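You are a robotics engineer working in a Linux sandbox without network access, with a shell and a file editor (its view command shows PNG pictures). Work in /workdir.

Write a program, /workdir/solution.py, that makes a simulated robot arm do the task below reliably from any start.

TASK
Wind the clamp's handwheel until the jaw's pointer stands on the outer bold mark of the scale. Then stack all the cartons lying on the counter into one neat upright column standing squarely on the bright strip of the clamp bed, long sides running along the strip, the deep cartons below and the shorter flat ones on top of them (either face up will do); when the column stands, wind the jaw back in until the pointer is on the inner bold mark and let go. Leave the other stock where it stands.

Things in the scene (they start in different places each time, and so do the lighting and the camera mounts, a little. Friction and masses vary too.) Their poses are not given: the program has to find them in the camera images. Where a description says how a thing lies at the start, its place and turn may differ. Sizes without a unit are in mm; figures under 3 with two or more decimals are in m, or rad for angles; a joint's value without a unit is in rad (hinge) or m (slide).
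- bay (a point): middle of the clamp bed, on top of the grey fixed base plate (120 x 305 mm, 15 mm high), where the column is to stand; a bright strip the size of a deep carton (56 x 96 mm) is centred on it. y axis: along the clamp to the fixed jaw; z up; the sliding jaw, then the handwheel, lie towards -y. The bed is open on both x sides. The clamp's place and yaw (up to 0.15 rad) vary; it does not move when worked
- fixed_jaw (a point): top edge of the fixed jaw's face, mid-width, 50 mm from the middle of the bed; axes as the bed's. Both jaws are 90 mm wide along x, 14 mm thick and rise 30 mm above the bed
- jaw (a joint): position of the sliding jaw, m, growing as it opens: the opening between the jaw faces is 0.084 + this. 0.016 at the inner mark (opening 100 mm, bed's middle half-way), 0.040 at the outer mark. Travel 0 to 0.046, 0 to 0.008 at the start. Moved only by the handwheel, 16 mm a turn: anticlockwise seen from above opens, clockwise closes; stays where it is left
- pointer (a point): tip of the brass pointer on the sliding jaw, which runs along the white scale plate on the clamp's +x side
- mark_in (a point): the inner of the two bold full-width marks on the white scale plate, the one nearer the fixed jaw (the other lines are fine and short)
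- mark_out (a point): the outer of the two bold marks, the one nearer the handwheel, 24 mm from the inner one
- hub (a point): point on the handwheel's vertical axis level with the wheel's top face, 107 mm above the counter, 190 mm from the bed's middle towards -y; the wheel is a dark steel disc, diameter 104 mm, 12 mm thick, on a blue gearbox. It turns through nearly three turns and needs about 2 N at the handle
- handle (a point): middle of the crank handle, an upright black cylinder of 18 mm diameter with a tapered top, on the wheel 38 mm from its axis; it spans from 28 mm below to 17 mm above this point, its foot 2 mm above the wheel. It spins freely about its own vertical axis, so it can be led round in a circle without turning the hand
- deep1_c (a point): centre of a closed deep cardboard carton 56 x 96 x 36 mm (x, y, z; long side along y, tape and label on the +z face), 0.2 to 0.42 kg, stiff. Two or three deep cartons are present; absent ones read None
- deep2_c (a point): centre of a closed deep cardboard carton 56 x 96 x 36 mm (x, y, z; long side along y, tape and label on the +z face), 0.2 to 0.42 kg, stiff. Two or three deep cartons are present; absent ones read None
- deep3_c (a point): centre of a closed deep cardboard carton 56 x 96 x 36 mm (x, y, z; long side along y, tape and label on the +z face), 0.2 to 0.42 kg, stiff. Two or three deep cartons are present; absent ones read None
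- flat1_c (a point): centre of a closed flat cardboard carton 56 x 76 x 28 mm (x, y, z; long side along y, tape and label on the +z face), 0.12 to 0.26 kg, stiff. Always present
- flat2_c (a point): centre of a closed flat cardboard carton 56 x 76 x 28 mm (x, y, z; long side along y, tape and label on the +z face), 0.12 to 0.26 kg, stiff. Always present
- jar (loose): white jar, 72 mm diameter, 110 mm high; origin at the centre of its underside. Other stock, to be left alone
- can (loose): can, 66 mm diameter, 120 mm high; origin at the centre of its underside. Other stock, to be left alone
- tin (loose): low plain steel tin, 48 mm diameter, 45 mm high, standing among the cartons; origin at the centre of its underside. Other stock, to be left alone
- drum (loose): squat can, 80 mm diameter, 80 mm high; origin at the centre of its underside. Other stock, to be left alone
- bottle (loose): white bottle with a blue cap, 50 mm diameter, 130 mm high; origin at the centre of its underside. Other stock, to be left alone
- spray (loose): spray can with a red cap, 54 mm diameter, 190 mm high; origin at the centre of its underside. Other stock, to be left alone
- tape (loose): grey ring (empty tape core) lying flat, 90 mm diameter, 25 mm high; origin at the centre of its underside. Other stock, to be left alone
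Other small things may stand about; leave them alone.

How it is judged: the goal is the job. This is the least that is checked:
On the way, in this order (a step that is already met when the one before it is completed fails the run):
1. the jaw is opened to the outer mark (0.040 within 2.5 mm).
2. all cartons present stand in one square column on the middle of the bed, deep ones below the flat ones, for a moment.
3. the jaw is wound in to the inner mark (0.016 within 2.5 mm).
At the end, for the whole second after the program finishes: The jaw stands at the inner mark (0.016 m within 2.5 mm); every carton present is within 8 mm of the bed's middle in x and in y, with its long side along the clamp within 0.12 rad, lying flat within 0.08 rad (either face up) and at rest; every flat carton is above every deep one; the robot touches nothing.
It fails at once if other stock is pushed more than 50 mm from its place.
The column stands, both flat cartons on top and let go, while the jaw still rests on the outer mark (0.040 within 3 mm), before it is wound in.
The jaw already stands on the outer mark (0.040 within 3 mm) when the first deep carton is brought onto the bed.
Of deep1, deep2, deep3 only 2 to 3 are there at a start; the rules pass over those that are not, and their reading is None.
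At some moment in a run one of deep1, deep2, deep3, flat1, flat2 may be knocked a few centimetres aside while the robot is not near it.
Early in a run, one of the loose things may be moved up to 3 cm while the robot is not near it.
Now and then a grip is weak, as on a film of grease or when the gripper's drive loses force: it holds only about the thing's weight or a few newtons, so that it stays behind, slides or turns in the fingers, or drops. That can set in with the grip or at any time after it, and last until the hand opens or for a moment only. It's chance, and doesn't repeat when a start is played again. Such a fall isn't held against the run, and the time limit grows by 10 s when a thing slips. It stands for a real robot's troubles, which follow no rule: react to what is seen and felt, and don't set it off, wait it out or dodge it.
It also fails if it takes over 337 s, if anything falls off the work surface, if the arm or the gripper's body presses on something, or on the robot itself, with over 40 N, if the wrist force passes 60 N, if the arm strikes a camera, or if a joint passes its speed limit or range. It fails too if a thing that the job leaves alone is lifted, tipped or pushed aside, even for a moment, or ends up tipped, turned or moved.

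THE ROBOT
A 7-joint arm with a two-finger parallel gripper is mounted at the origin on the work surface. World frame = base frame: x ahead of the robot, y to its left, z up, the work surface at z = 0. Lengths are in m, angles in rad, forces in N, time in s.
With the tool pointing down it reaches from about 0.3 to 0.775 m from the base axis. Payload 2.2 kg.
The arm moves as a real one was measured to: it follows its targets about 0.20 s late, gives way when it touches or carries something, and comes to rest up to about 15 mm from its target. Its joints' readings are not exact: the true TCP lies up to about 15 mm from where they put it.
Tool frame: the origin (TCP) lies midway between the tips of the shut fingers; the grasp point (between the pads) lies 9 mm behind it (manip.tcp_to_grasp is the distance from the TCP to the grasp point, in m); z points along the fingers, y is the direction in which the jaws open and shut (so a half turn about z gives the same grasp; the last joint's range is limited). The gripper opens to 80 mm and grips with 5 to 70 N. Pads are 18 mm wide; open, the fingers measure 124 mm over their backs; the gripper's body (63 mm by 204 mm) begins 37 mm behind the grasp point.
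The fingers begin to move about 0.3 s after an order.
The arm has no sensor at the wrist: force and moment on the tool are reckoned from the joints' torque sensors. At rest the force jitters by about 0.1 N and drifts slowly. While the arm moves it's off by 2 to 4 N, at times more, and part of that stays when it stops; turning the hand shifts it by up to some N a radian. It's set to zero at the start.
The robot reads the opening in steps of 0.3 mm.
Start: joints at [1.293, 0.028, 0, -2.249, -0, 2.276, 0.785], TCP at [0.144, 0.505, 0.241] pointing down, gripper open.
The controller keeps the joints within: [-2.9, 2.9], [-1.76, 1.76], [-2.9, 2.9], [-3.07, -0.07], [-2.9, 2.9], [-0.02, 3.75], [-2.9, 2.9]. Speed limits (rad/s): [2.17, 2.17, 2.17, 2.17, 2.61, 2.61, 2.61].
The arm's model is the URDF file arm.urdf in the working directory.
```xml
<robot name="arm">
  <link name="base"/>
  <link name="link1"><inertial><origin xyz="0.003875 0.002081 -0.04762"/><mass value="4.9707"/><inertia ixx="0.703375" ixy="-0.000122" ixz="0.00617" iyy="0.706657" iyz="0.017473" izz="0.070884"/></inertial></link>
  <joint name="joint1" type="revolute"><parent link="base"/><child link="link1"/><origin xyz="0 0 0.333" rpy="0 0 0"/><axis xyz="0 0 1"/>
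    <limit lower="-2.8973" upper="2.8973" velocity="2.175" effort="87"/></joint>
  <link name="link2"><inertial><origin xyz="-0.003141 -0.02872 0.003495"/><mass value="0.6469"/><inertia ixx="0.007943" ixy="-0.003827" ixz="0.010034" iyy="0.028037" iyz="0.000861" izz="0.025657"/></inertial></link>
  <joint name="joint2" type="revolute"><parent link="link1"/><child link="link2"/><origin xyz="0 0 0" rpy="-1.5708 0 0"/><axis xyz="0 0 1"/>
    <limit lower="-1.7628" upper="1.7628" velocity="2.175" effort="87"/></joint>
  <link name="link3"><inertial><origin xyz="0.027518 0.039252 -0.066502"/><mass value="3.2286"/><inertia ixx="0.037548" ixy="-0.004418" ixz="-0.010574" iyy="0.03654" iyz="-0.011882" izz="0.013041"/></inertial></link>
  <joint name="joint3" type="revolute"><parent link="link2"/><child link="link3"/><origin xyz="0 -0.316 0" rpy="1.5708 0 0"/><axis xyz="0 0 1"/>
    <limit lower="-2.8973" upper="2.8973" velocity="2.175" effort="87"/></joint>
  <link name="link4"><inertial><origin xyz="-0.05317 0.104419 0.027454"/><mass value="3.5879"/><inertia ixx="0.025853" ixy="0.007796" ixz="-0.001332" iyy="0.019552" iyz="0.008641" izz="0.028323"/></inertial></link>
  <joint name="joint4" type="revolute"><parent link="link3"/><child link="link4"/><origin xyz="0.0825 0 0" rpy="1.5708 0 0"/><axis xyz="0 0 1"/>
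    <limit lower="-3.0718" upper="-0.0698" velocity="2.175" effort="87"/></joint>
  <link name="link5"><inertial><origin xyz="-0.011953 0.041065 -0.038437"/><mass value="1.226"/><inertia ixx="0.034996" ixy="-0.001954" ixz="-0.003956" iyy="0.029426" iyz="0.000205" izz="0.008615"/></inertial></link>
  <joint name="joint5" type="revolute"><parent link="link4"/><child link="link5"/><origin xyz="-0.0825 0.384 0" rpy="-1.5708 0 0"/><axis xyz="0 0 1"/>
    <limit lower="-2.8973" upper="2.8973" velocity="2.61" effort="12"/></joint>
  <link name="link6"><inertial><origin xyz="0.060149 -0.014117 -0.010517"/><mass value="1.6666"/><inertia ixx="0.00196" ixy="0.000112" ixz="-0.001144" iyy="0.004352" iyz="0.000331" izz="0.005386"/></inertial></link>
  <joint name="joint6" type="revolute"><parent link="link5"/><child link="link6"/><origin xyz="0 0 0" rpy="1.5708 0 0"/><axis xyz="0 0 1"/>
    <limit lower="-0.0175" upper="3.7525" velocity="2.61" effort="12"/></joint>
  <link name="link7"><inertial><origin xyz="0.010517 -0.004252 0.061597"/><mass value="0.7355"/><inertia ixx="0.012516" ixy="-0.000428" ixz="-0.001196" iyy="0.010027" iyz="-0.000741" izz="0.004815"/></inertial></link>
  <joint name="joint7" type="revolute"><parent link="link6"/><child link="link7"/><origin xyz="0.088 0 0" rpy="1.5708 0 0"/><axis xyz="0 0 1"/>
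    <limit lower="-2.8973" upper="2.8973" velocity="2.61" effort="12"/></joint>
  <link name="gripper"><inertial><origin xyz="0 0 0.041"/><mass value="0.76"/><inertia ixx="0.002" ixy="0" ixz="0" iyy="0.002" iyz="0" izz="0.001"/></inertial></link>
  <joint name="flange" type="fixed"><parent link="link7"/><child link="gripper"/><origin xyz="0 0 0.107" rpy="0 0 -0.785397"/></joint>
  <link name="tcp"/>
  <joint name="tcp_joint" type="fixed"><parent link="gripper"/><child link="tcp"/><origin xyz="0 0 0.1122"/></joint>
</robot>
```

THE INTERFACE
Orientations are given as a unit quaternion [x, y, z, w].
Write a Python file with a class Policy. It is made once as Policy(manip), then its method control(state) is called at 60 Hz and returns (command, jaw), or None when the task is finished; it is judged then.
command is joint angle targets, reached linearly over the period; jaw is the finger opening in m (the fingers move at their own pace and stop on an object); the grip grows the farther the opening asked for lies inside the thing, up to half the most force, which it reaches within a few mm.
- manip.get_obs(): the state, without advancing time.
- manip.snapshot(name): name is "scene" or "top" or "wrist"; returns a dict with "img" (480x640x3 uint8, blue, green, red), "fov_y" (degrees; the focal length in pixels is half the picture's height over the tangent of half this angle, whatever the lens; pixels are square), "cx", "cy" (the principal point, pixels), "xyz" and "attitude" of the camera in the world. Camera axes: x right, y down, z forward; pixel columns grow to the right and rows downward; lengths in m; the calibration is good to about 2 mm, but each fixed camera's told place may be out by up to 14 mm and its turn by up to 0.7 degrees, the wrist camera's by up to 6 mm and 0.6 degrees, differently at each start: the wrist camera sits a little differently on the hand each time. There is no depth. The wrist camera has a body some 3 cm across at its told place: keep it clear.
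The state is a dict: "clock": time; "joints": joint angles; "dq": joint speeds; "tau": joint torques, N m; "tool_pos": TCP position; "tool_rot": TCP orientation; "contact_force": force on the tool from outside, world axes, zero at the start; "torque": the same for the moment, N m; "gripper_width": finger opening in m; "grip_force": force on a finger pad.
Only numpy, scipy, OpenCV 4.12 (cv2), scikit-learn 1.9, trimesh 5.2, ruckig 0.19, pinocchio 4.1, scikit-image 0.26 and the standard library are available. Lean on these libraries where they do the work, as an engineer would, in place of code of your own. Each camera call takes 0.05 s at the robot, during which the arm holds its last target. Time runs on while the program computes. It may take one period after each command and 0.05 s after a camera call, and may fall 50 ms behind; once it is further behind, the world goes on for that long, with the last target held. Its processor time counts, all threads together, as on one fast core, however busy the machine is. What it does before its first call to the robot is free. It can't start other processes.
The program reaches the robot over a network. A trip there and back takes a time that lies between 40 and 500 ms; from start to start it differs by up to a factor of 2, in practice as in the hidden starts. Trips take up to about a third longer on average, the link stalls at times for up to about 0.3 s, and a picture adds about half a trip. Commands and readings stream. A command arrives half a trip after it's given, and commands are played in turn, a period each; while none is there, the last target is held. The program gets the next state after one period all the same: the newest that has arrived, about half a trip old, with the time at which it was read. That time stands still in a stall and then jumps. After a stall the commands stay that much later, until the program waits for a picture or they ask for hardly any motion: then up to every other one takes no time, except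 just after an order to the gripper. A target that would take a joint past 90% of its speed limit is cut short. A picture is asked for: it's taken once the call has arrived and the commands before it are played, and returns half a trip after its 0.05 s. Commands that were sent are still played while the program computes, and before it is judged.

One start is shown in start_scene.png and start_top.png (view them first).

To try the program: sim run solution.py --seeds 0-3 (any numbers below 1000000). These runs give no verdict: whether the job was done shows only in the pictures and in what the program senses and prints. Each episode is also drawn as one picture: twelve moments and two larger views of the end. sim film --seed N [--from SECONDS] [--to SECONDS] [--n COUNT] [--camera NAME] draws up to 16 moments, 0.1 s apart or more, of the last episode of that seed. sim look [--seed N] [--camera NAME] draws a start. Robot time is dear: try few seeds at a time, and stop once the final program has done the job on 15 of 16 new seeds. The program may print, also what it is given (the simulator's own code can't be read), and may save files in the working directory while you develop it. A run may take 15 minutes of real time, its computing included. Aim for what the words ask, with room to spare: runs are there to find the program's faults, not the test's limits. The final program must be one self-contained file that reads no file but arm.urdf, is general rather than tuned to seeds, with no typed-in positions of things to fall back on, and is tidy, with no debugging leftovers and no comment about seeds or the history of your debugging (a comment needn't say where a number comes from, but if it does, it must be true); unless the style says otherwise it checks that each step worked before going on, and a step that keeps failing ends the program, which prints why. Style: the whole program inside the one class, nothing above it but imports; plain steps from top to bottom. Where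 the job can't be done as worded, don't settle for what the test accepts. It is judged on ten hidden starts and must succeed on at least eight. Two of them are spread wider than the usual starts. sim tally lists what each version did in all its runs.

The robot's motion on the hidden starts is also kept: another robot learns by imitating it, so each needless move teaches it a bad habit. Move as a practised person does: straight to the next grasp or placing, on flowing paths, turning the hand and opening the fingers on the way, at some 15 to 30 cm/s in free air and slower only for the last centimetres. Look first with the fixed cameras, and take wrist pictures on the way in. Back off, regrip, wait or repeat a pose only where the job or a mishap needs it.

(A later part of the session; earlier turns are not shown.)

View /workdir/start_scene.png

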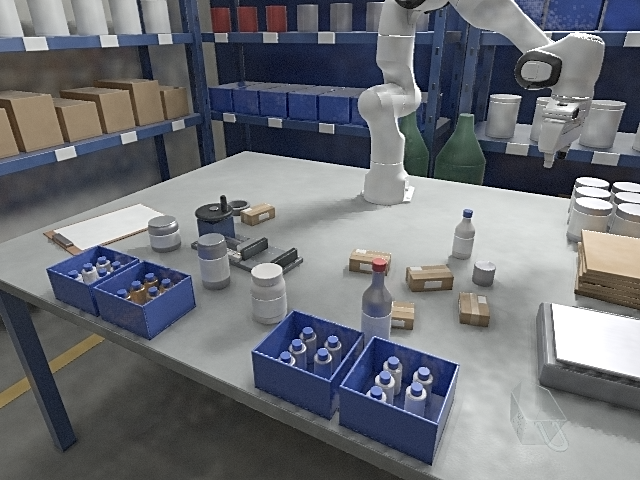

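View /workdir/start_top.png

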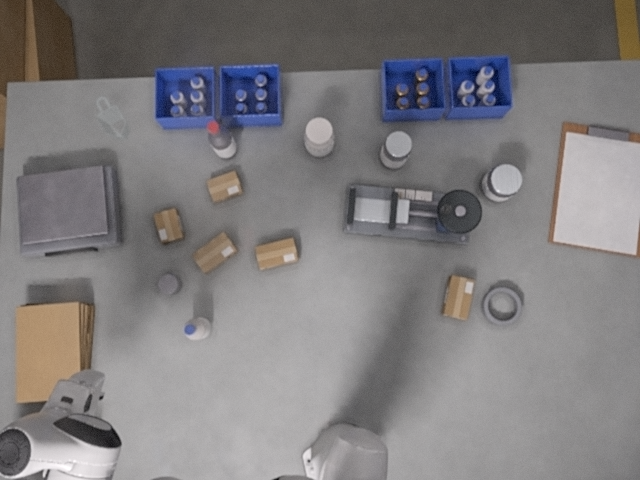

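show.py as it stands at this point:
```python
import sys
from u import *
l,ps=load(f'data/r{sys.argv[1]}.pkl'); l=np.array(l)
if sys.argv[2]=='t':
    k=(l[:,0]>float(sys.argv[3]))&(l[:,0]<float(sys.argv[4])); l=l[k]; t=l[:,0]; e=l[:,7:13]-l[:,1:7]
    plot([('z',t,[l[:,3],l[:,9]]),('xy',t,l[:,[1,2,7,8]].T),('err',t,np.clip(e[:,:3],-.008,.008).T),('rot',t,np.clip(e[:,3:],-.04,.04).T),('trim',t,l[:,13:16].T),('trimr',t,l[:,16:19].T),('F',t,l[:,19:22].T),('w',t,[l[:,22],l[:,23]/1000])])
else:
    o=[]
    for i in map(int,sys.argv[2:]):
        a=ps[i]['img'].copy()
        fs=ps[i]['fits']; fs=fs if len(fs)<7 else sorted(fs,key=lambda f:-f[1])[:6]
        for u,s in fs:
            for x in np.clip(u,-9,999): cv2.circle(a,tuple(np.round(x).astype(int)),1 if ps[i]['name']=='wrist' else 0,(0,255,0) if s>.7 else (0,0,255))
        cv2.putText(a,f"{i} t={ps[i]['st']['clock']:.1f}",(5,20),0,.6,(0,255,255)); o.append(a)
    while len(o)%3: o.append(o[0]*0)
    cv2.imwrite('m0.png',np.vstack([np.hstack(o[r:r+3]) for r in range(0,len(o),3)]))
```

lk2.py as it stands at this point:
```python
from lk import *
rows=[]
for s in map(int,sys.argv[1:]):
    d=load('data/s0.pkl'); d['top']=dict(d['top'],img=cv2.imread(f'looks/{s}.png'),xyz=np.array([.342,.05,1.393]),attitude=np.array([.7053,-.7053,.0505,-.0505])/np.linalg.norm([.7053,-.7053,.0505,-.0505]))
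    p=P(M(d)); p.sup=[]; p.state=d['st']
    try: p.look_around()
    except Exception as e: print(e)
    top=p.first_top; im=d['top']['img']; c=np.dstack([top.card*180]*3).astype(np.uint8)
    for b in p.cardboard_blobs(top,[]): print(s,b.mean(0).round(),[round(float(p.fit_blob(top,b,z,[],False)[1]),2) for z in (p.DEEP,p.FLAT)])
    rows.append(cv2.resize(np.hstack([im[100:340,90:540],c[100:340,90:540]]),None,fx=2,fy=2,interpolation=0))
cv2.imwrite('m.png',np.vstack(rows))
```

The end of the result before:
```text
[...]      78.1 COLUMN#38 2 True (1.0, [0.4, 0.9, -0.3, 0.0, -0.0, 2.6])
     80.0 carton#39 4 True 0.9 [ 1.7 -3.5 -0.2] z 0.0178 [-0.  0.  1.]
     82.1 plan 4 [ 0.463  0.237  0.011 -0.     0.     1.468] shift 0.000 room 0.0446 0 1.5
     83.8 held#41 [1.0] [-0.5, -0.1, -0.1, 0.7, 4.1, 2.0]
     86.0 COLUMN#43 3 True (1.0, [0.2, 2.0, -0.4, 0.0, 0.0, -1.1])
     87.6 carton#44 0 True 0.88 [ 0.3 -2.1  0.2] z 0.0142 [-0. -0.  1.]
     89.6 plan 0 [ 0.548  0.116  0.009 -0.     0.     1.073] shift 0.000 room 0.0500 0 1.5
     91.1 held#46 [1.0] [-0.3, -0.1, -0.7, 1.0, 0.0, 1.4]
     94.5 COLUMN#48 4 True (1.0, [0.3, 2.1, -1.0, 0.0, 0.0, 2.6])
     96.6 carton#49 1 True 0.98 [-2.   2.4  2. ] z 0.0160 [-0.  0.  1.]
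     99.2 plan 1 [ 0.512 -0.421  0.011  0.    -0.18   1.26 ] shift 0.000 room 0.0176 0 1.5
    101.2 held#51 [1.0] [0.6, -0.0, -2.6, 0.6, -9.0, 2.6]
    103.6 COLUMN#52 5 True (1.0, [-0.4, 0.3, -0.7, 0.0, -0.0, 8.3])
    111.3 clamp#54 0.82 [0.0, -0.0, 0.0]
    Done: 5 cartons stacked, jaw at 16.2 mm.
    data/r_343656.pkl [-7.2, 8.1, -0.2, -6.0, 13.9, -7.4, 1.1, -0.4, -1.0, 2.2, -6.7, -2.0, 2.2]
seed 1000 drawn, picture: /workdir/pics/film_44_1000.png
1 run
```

```bash
cd /workdir && cp $(sim film --seed 1000 --from 58 --to 64 --n 16 --camera top | sed 's/picture: //') m.png; python show.py 1000 26 28 29
```

View /workdir/m0.png

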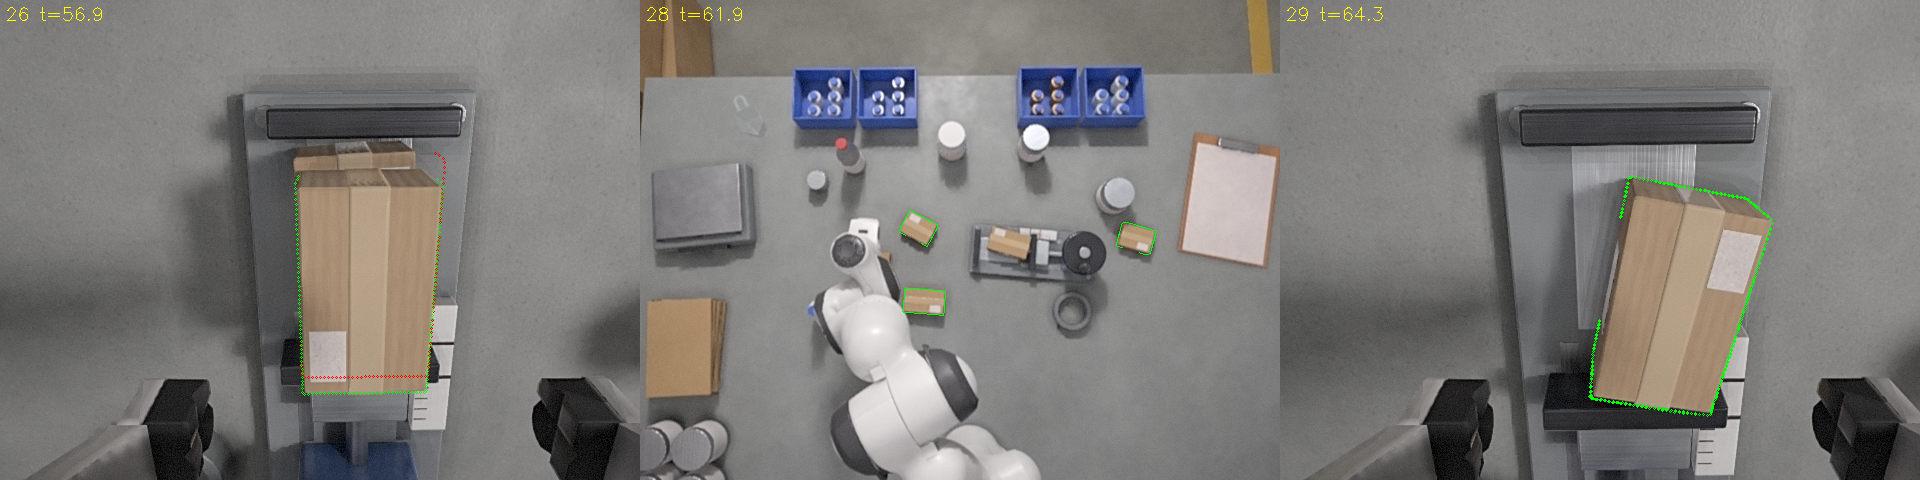

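```bash
cd /workdir && python -m pyflakes solution.py; awk 'length>100' solution.py; sim run solution.py --seeds 1004-1007 | tee v.txt; sim tally | tail -1
```

```text
seed 1004: ran (67.5 s, 0.8 s of it while the program computed)
  peaks (forces smoothed over 0.04 s; joint_speed as a share of its limit): {'wrist_N': 11.19, 'joint_speed': 0.79}
  printed:
    Done: 4 cartons stacked, jaw at 16.0 mm.
seed 1005: ran (82.04 s, 1.03 s of it while the program computed)
  peaks (forces smoothed over 0.04 s; joint_speed as a share of its limit): {'wrist_N': 11.85, 'joint_speed': 0.42}
  printed:
    A carton slipped out of the fingers.
    Done: 5 cartons stacked, jaw at 15.5 mm.
seed 1006: ran (77.44 s, 0.85 s of it while the program computed)
  peaks (forces smoothed over 0.04 s; joint_speed as a share of its limit): {'wrist_N': 10.19, 'joint_speed': 0.56}
  printed:
    The column is no longer square; going back to the top carton.
    The knock may have moved the carton below as well; going back to the top carton.
    Done: 4 cartons stacked, jaw at 16.6 mm.
seed 1007: ran (94.13 s, 0.74 s of it while the program computed)
  peaks (forces smoothed over 0.04 s; joint_speed as a share of its limit): {'wrist_N': 10.42, 'joint_speed': 0.37}
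  printed:
    The column is no longer square; going back to the top carton.
    The knock may have moved the carton below as well; going back to the top carton.
    Done: 5 cartons stacked, jaw at 16.1 mm.
seed 1004 drawn, picture: /workdir/pics/film_48_1004.png
seed 1005 drawn, picture: /workdir/pics/film_48_1005.png
seed 1006 drawn, picture: /workdir/pics/film_48_1006.png
seed 1007 drawn, picture: /workdir/pics/film_48_1007.png
4 run
version 15, solution.py as it stands: 4 runs, on seeds 1004-1007; peak wrist force 12 N, highest fall 8 mm, largest shift of a thing to be left alone 0 mm
```

```bash
cd /workdir && cat > ends.py <<'E'
import sys,glob,os,cv2,numpy as np
o=[]
for s in sys.argv[1:]:
    a=cv2.imread(max(glob.glob(f'pics/film_*_{s}.png'),key=os.path.getmtime))
    o.append(np.hstack([a[675:1125],cv2.resize(a[500:620,960:1120],(600,450),interpolation=2)]))
cv2.imwrite('m.png',np.vstack(o))
E
python ends.py 1004 1005 1006 1007
```

View /workdir/m.png

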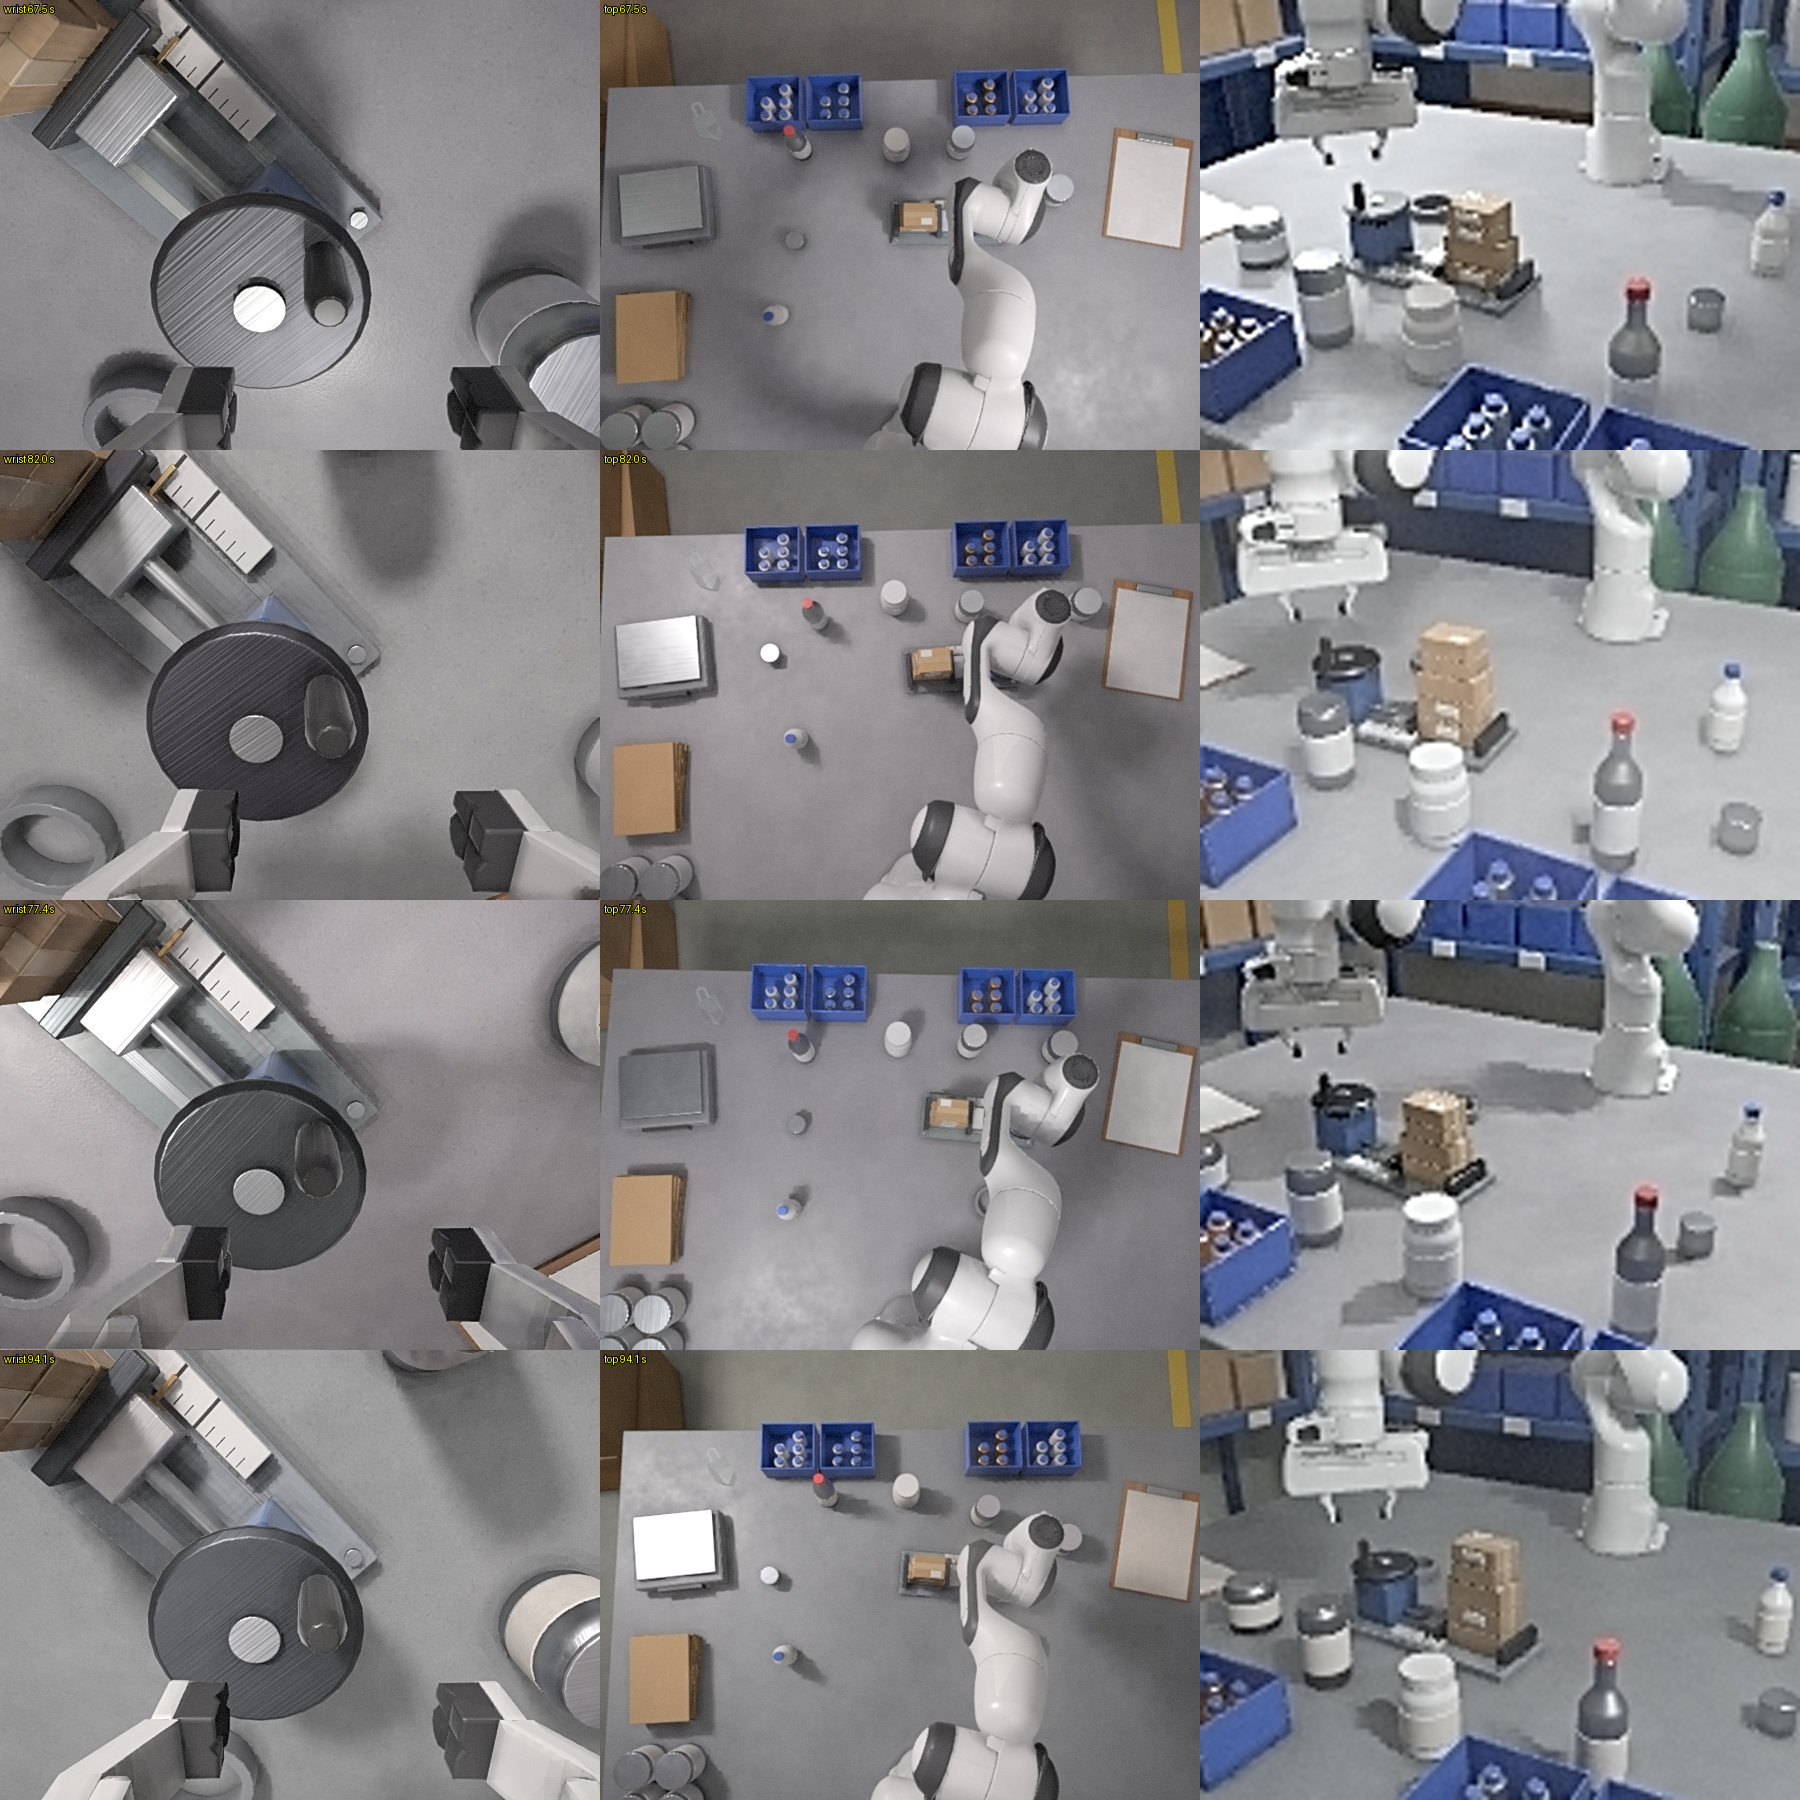

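```bash
cd /workdir && cp $(sim film --seed 1006 --from 30 --to 60 --n 16 --camera wrist | sed 's/picture: //') a.png; cp $(sim film --seed 1007 --from 30 --to 75 --n 16 --camera wrist | sed 's/picture: //') b.png; python -c "
import cv2,numpy as np; cv2.imwrite('m0.png',np.vstack([cv2.imread('a.png'),cv2.imread('b.png')]))"; sim run solution.py --seeds 1008-1011 | tee -a v.txt; sim tally | tail -1; python ends.py 1008 1009 1010 1011
```

View /workdir/m0.png

View /workdir/m.png

```text
seed 1008: ran (62.44 s, 0.61 s of it while the program computed)
  peaks (forces smoothed over 0.04 s; joint_speed as a share of its limit): {'wrist_N': 10.49, 'joint_speed': 0.7}
  printed:
    Done: 4 cartons stacked, jaw at 16.3 mm.
seed 1009: ran (71.14 s, 0.73 s of it while the program computed)
  peaks (forces smoothed over 0.04 s; joint_speed as a share of its limit): {'wrist_N': 14.01, 'joint_speed': 0.57}
  printed:
    A carton can't be gripped as it lies; shifting it with the fingertips.
    Done: 4 cartons stacked, jaw at 16.2 mm.
seed 1010: ran (73.03 s, 1.19 s of it while the program computed)
  peaks (forces smoothed over 0.04 s; joint_speed as a share of its limit): {'wrist_N': 19.16, 'joint_speed': 0.67}
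  printed:
    A carton can't be gripped as it lies; shifting it with the fingertips.
    Done: 4 cartons stacked, jaw at 15.7 mm.
seed 1011: ran (67.86 s, 0.5 s of it while the program computed)
  peaks (forces smoothed over 0.04 s; joint_speed as a share of its limit): {'wrist_N': 13.47, 'joint_speed': 0.65}
  printed:
    A carton can't be gripped as it lies; shifting it with the fingertips.
    A carton slipped out of the fingers.
    Done: 4 cartons stacked, jaw at 16.6 mm.
seed 1008 drawn, picture: /workdir/pics/film_52_1008.png
seed 1009 drawn, picture: /workdir/pics/film_52_1009.png
seed 1010 drawn, picture: /workdir/pics/film_52_1010.png
seed 1011 drawn, picture: /workdir/pics/film_52_1011.png
4 run
version 15, solution.py as it stands: 8 runs, on seeds 1004-1011; peak wrist force 19 N, highest fall 8 mm, largest shift of a thing to be left alone 2 mm
```

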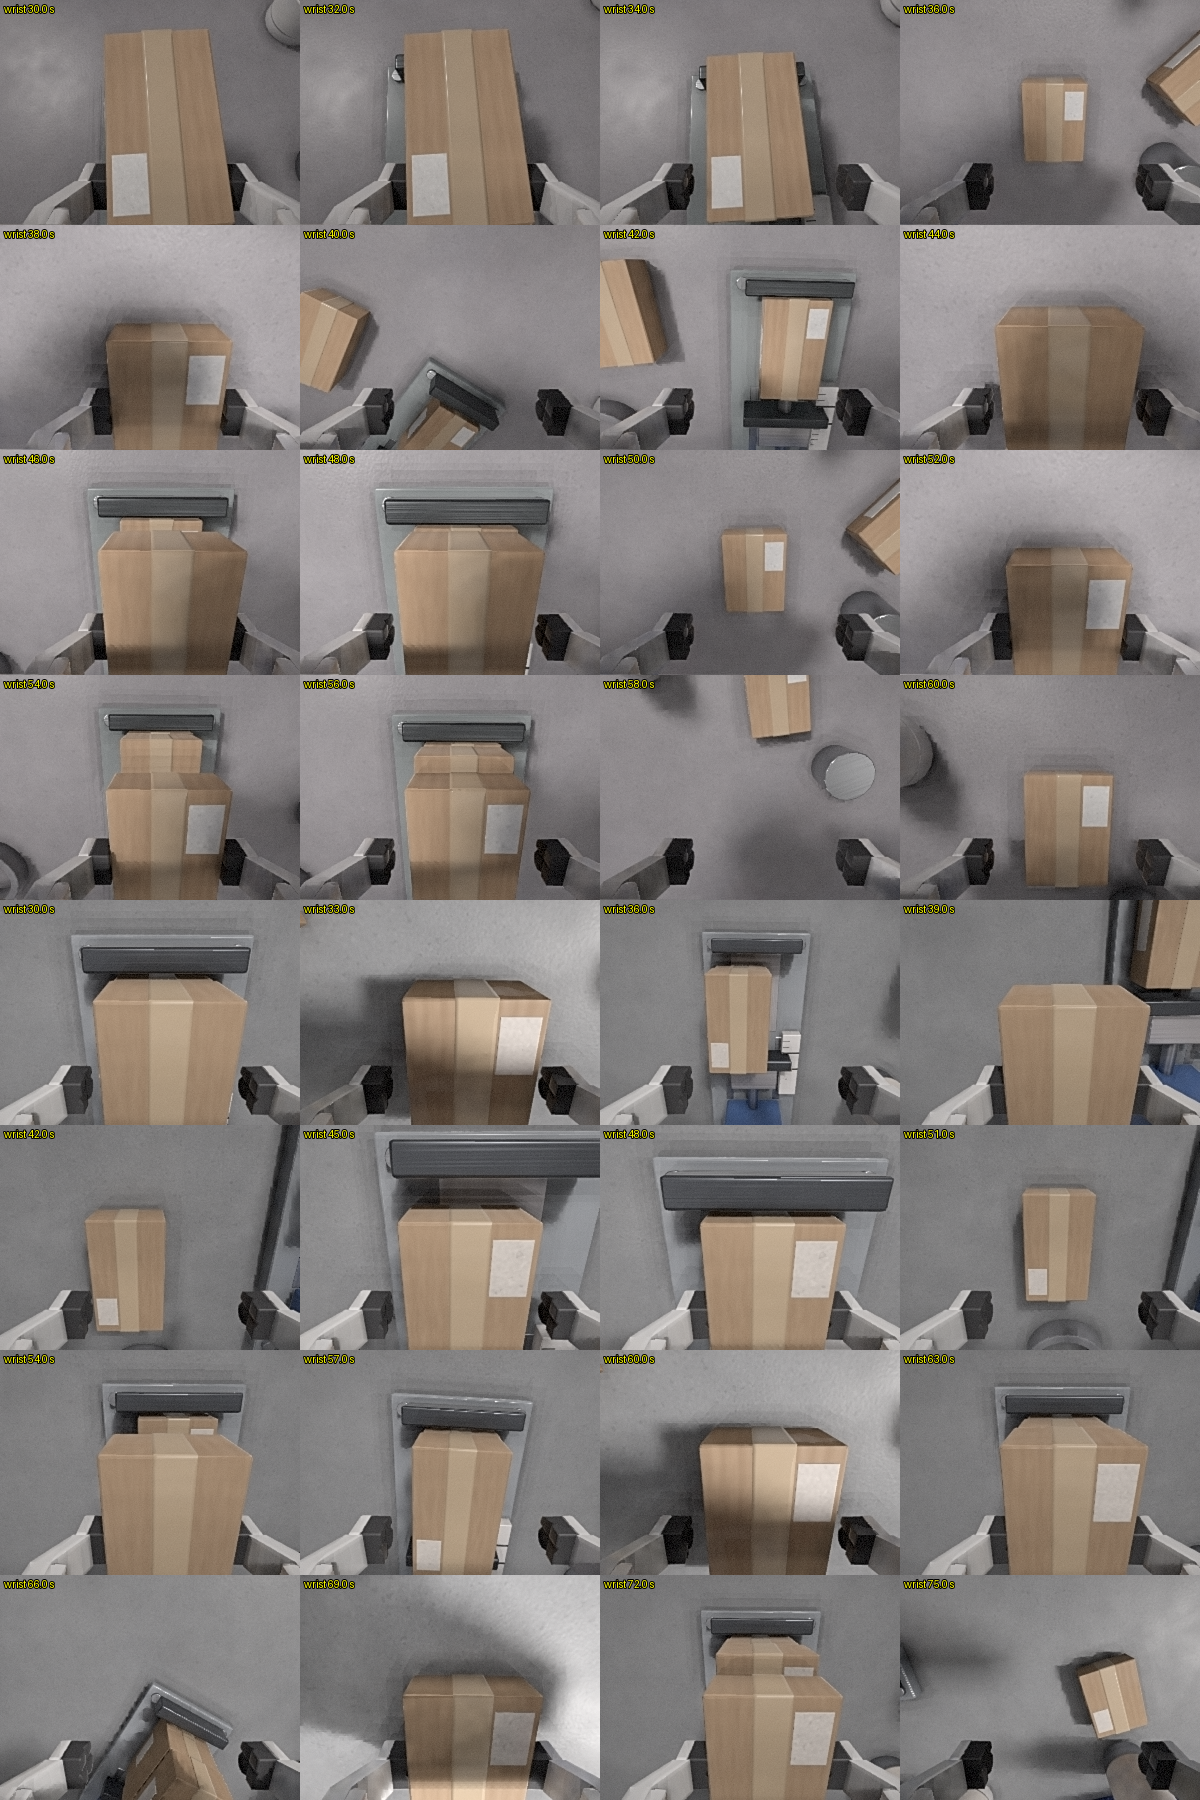

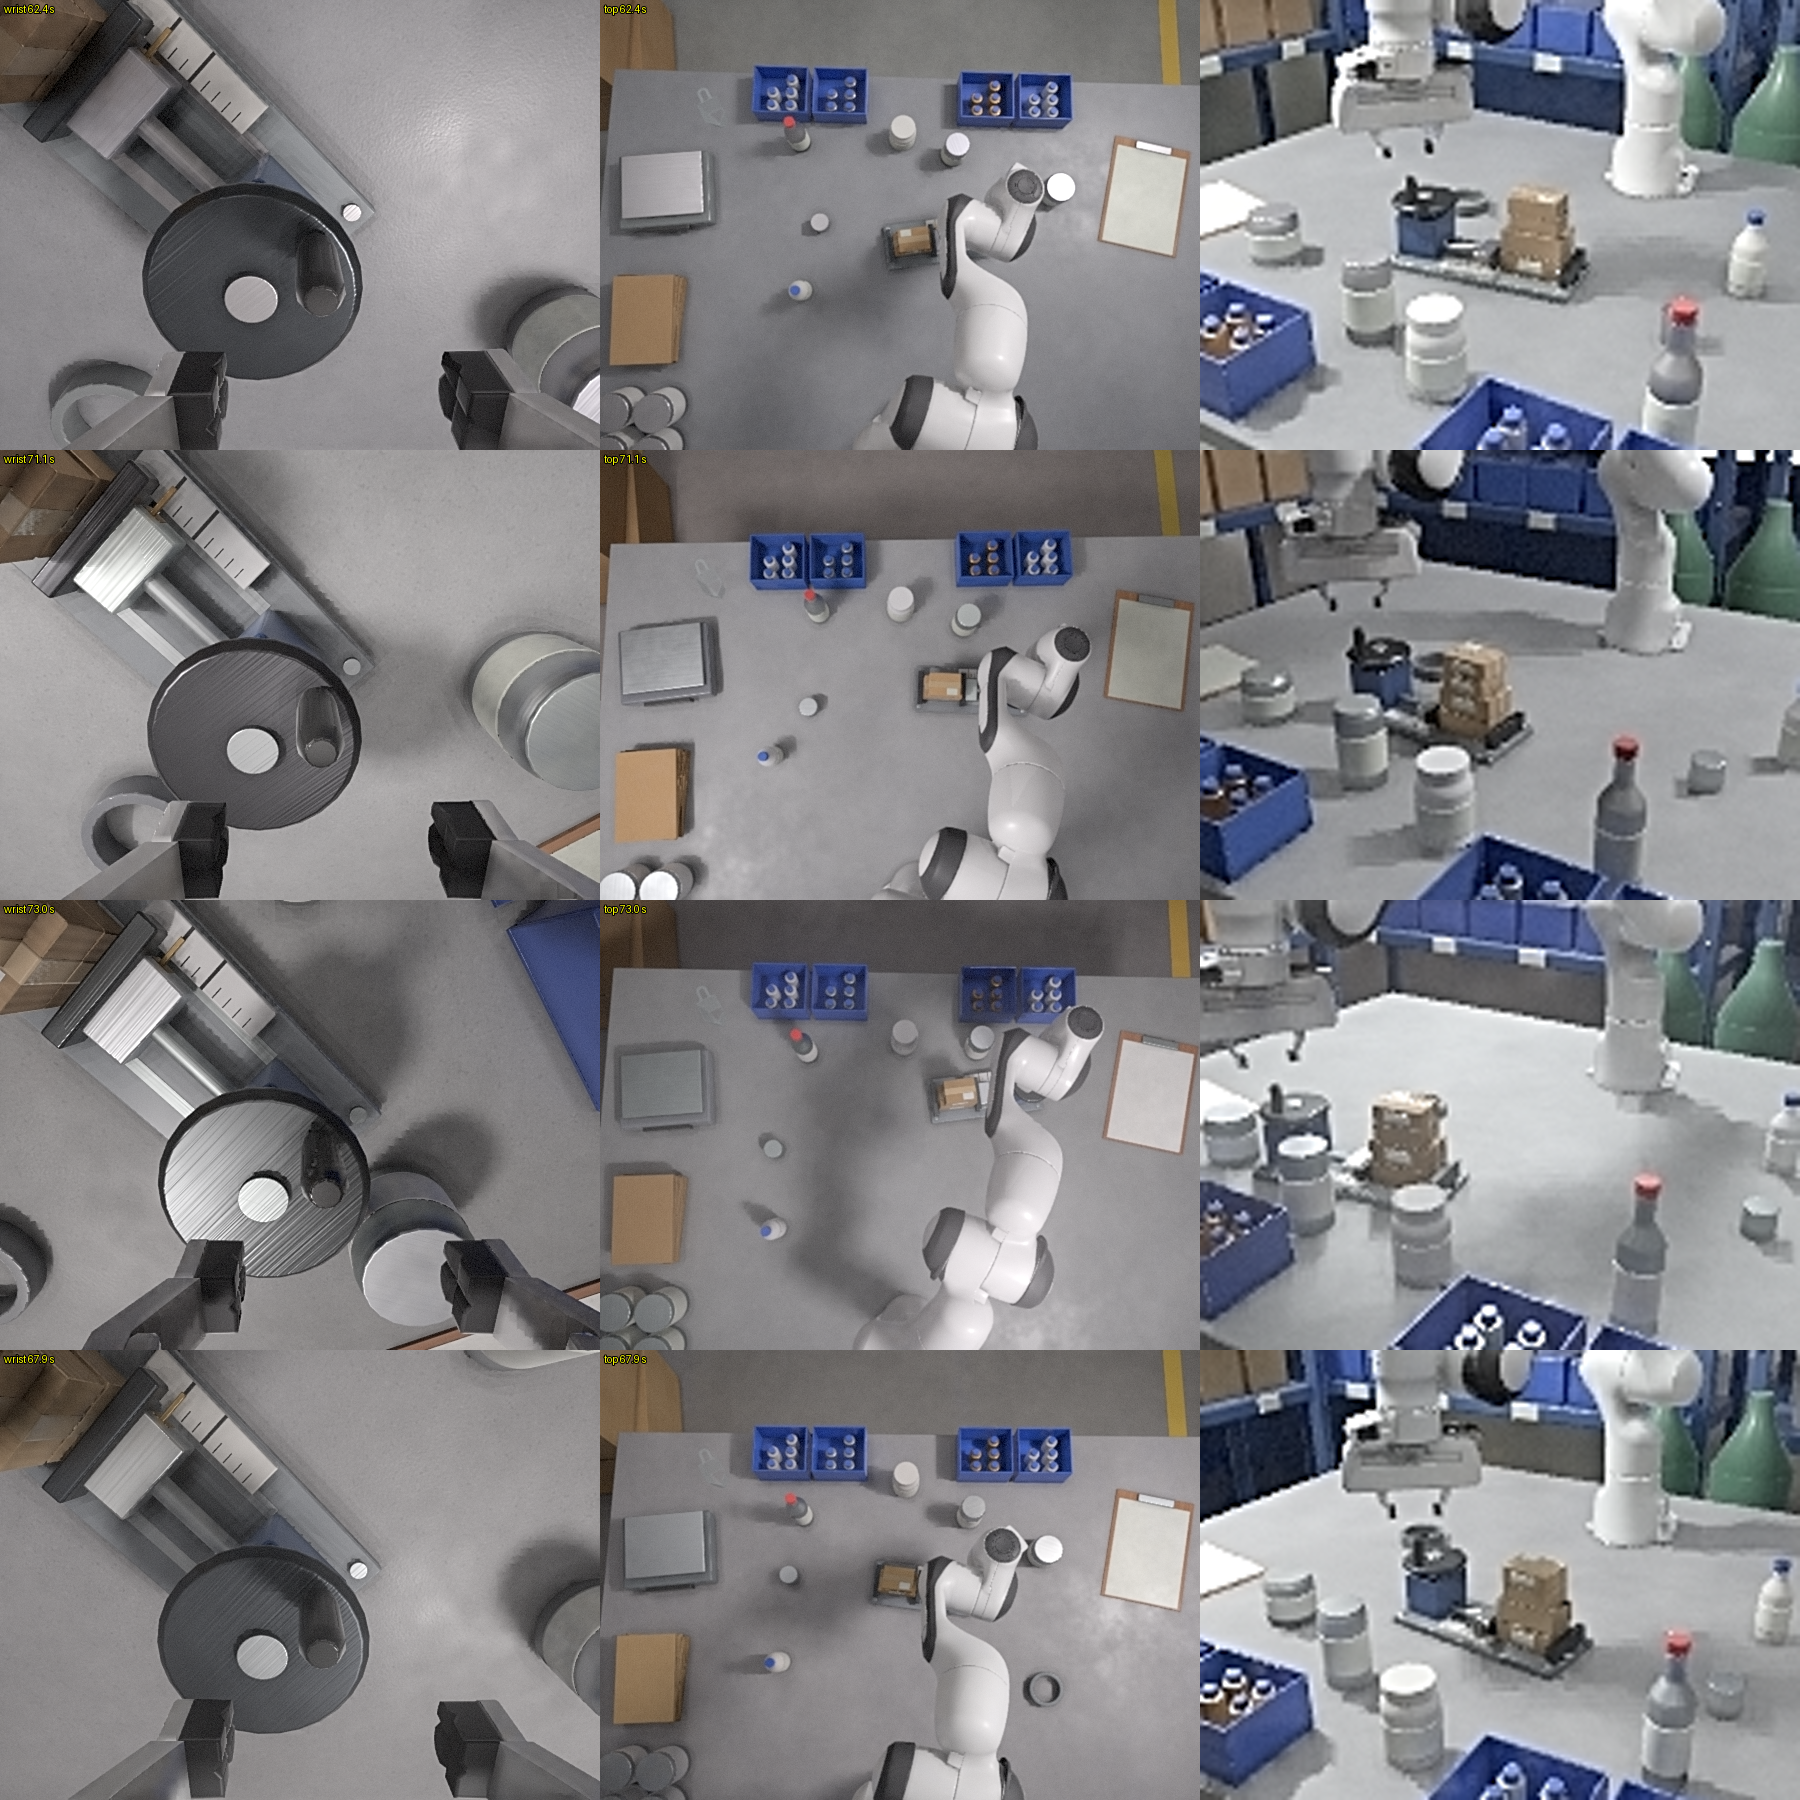

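```bash
cd /workdir && export OMP_NUM_THREADS=1; f=$(sim film --seed 1010 --from 0 --to 0.1 --n 1 --camera top | sed 's/picture: //'); python -c "import cv2;print(cv2.imread('$f').shape)"; for s in 1008 1009 1010 1011; do mv $(sim look --seed $s --camera top | sed 's/picture: //') looks/$s.png; done; python -c "
import cv2,numpy as np; g=lambda s:cv2.imread(f'looks/{s}.png'); cv2.imwrite('m.png',np.vstack([np.hstack([g(1008),g(1009)]),np.hstack([g(1010),g(1011)])]))"
```

View /workdir/m.png

View /workdir/pics/film_52_1010.png

```text
(450, 1200, 3)
```

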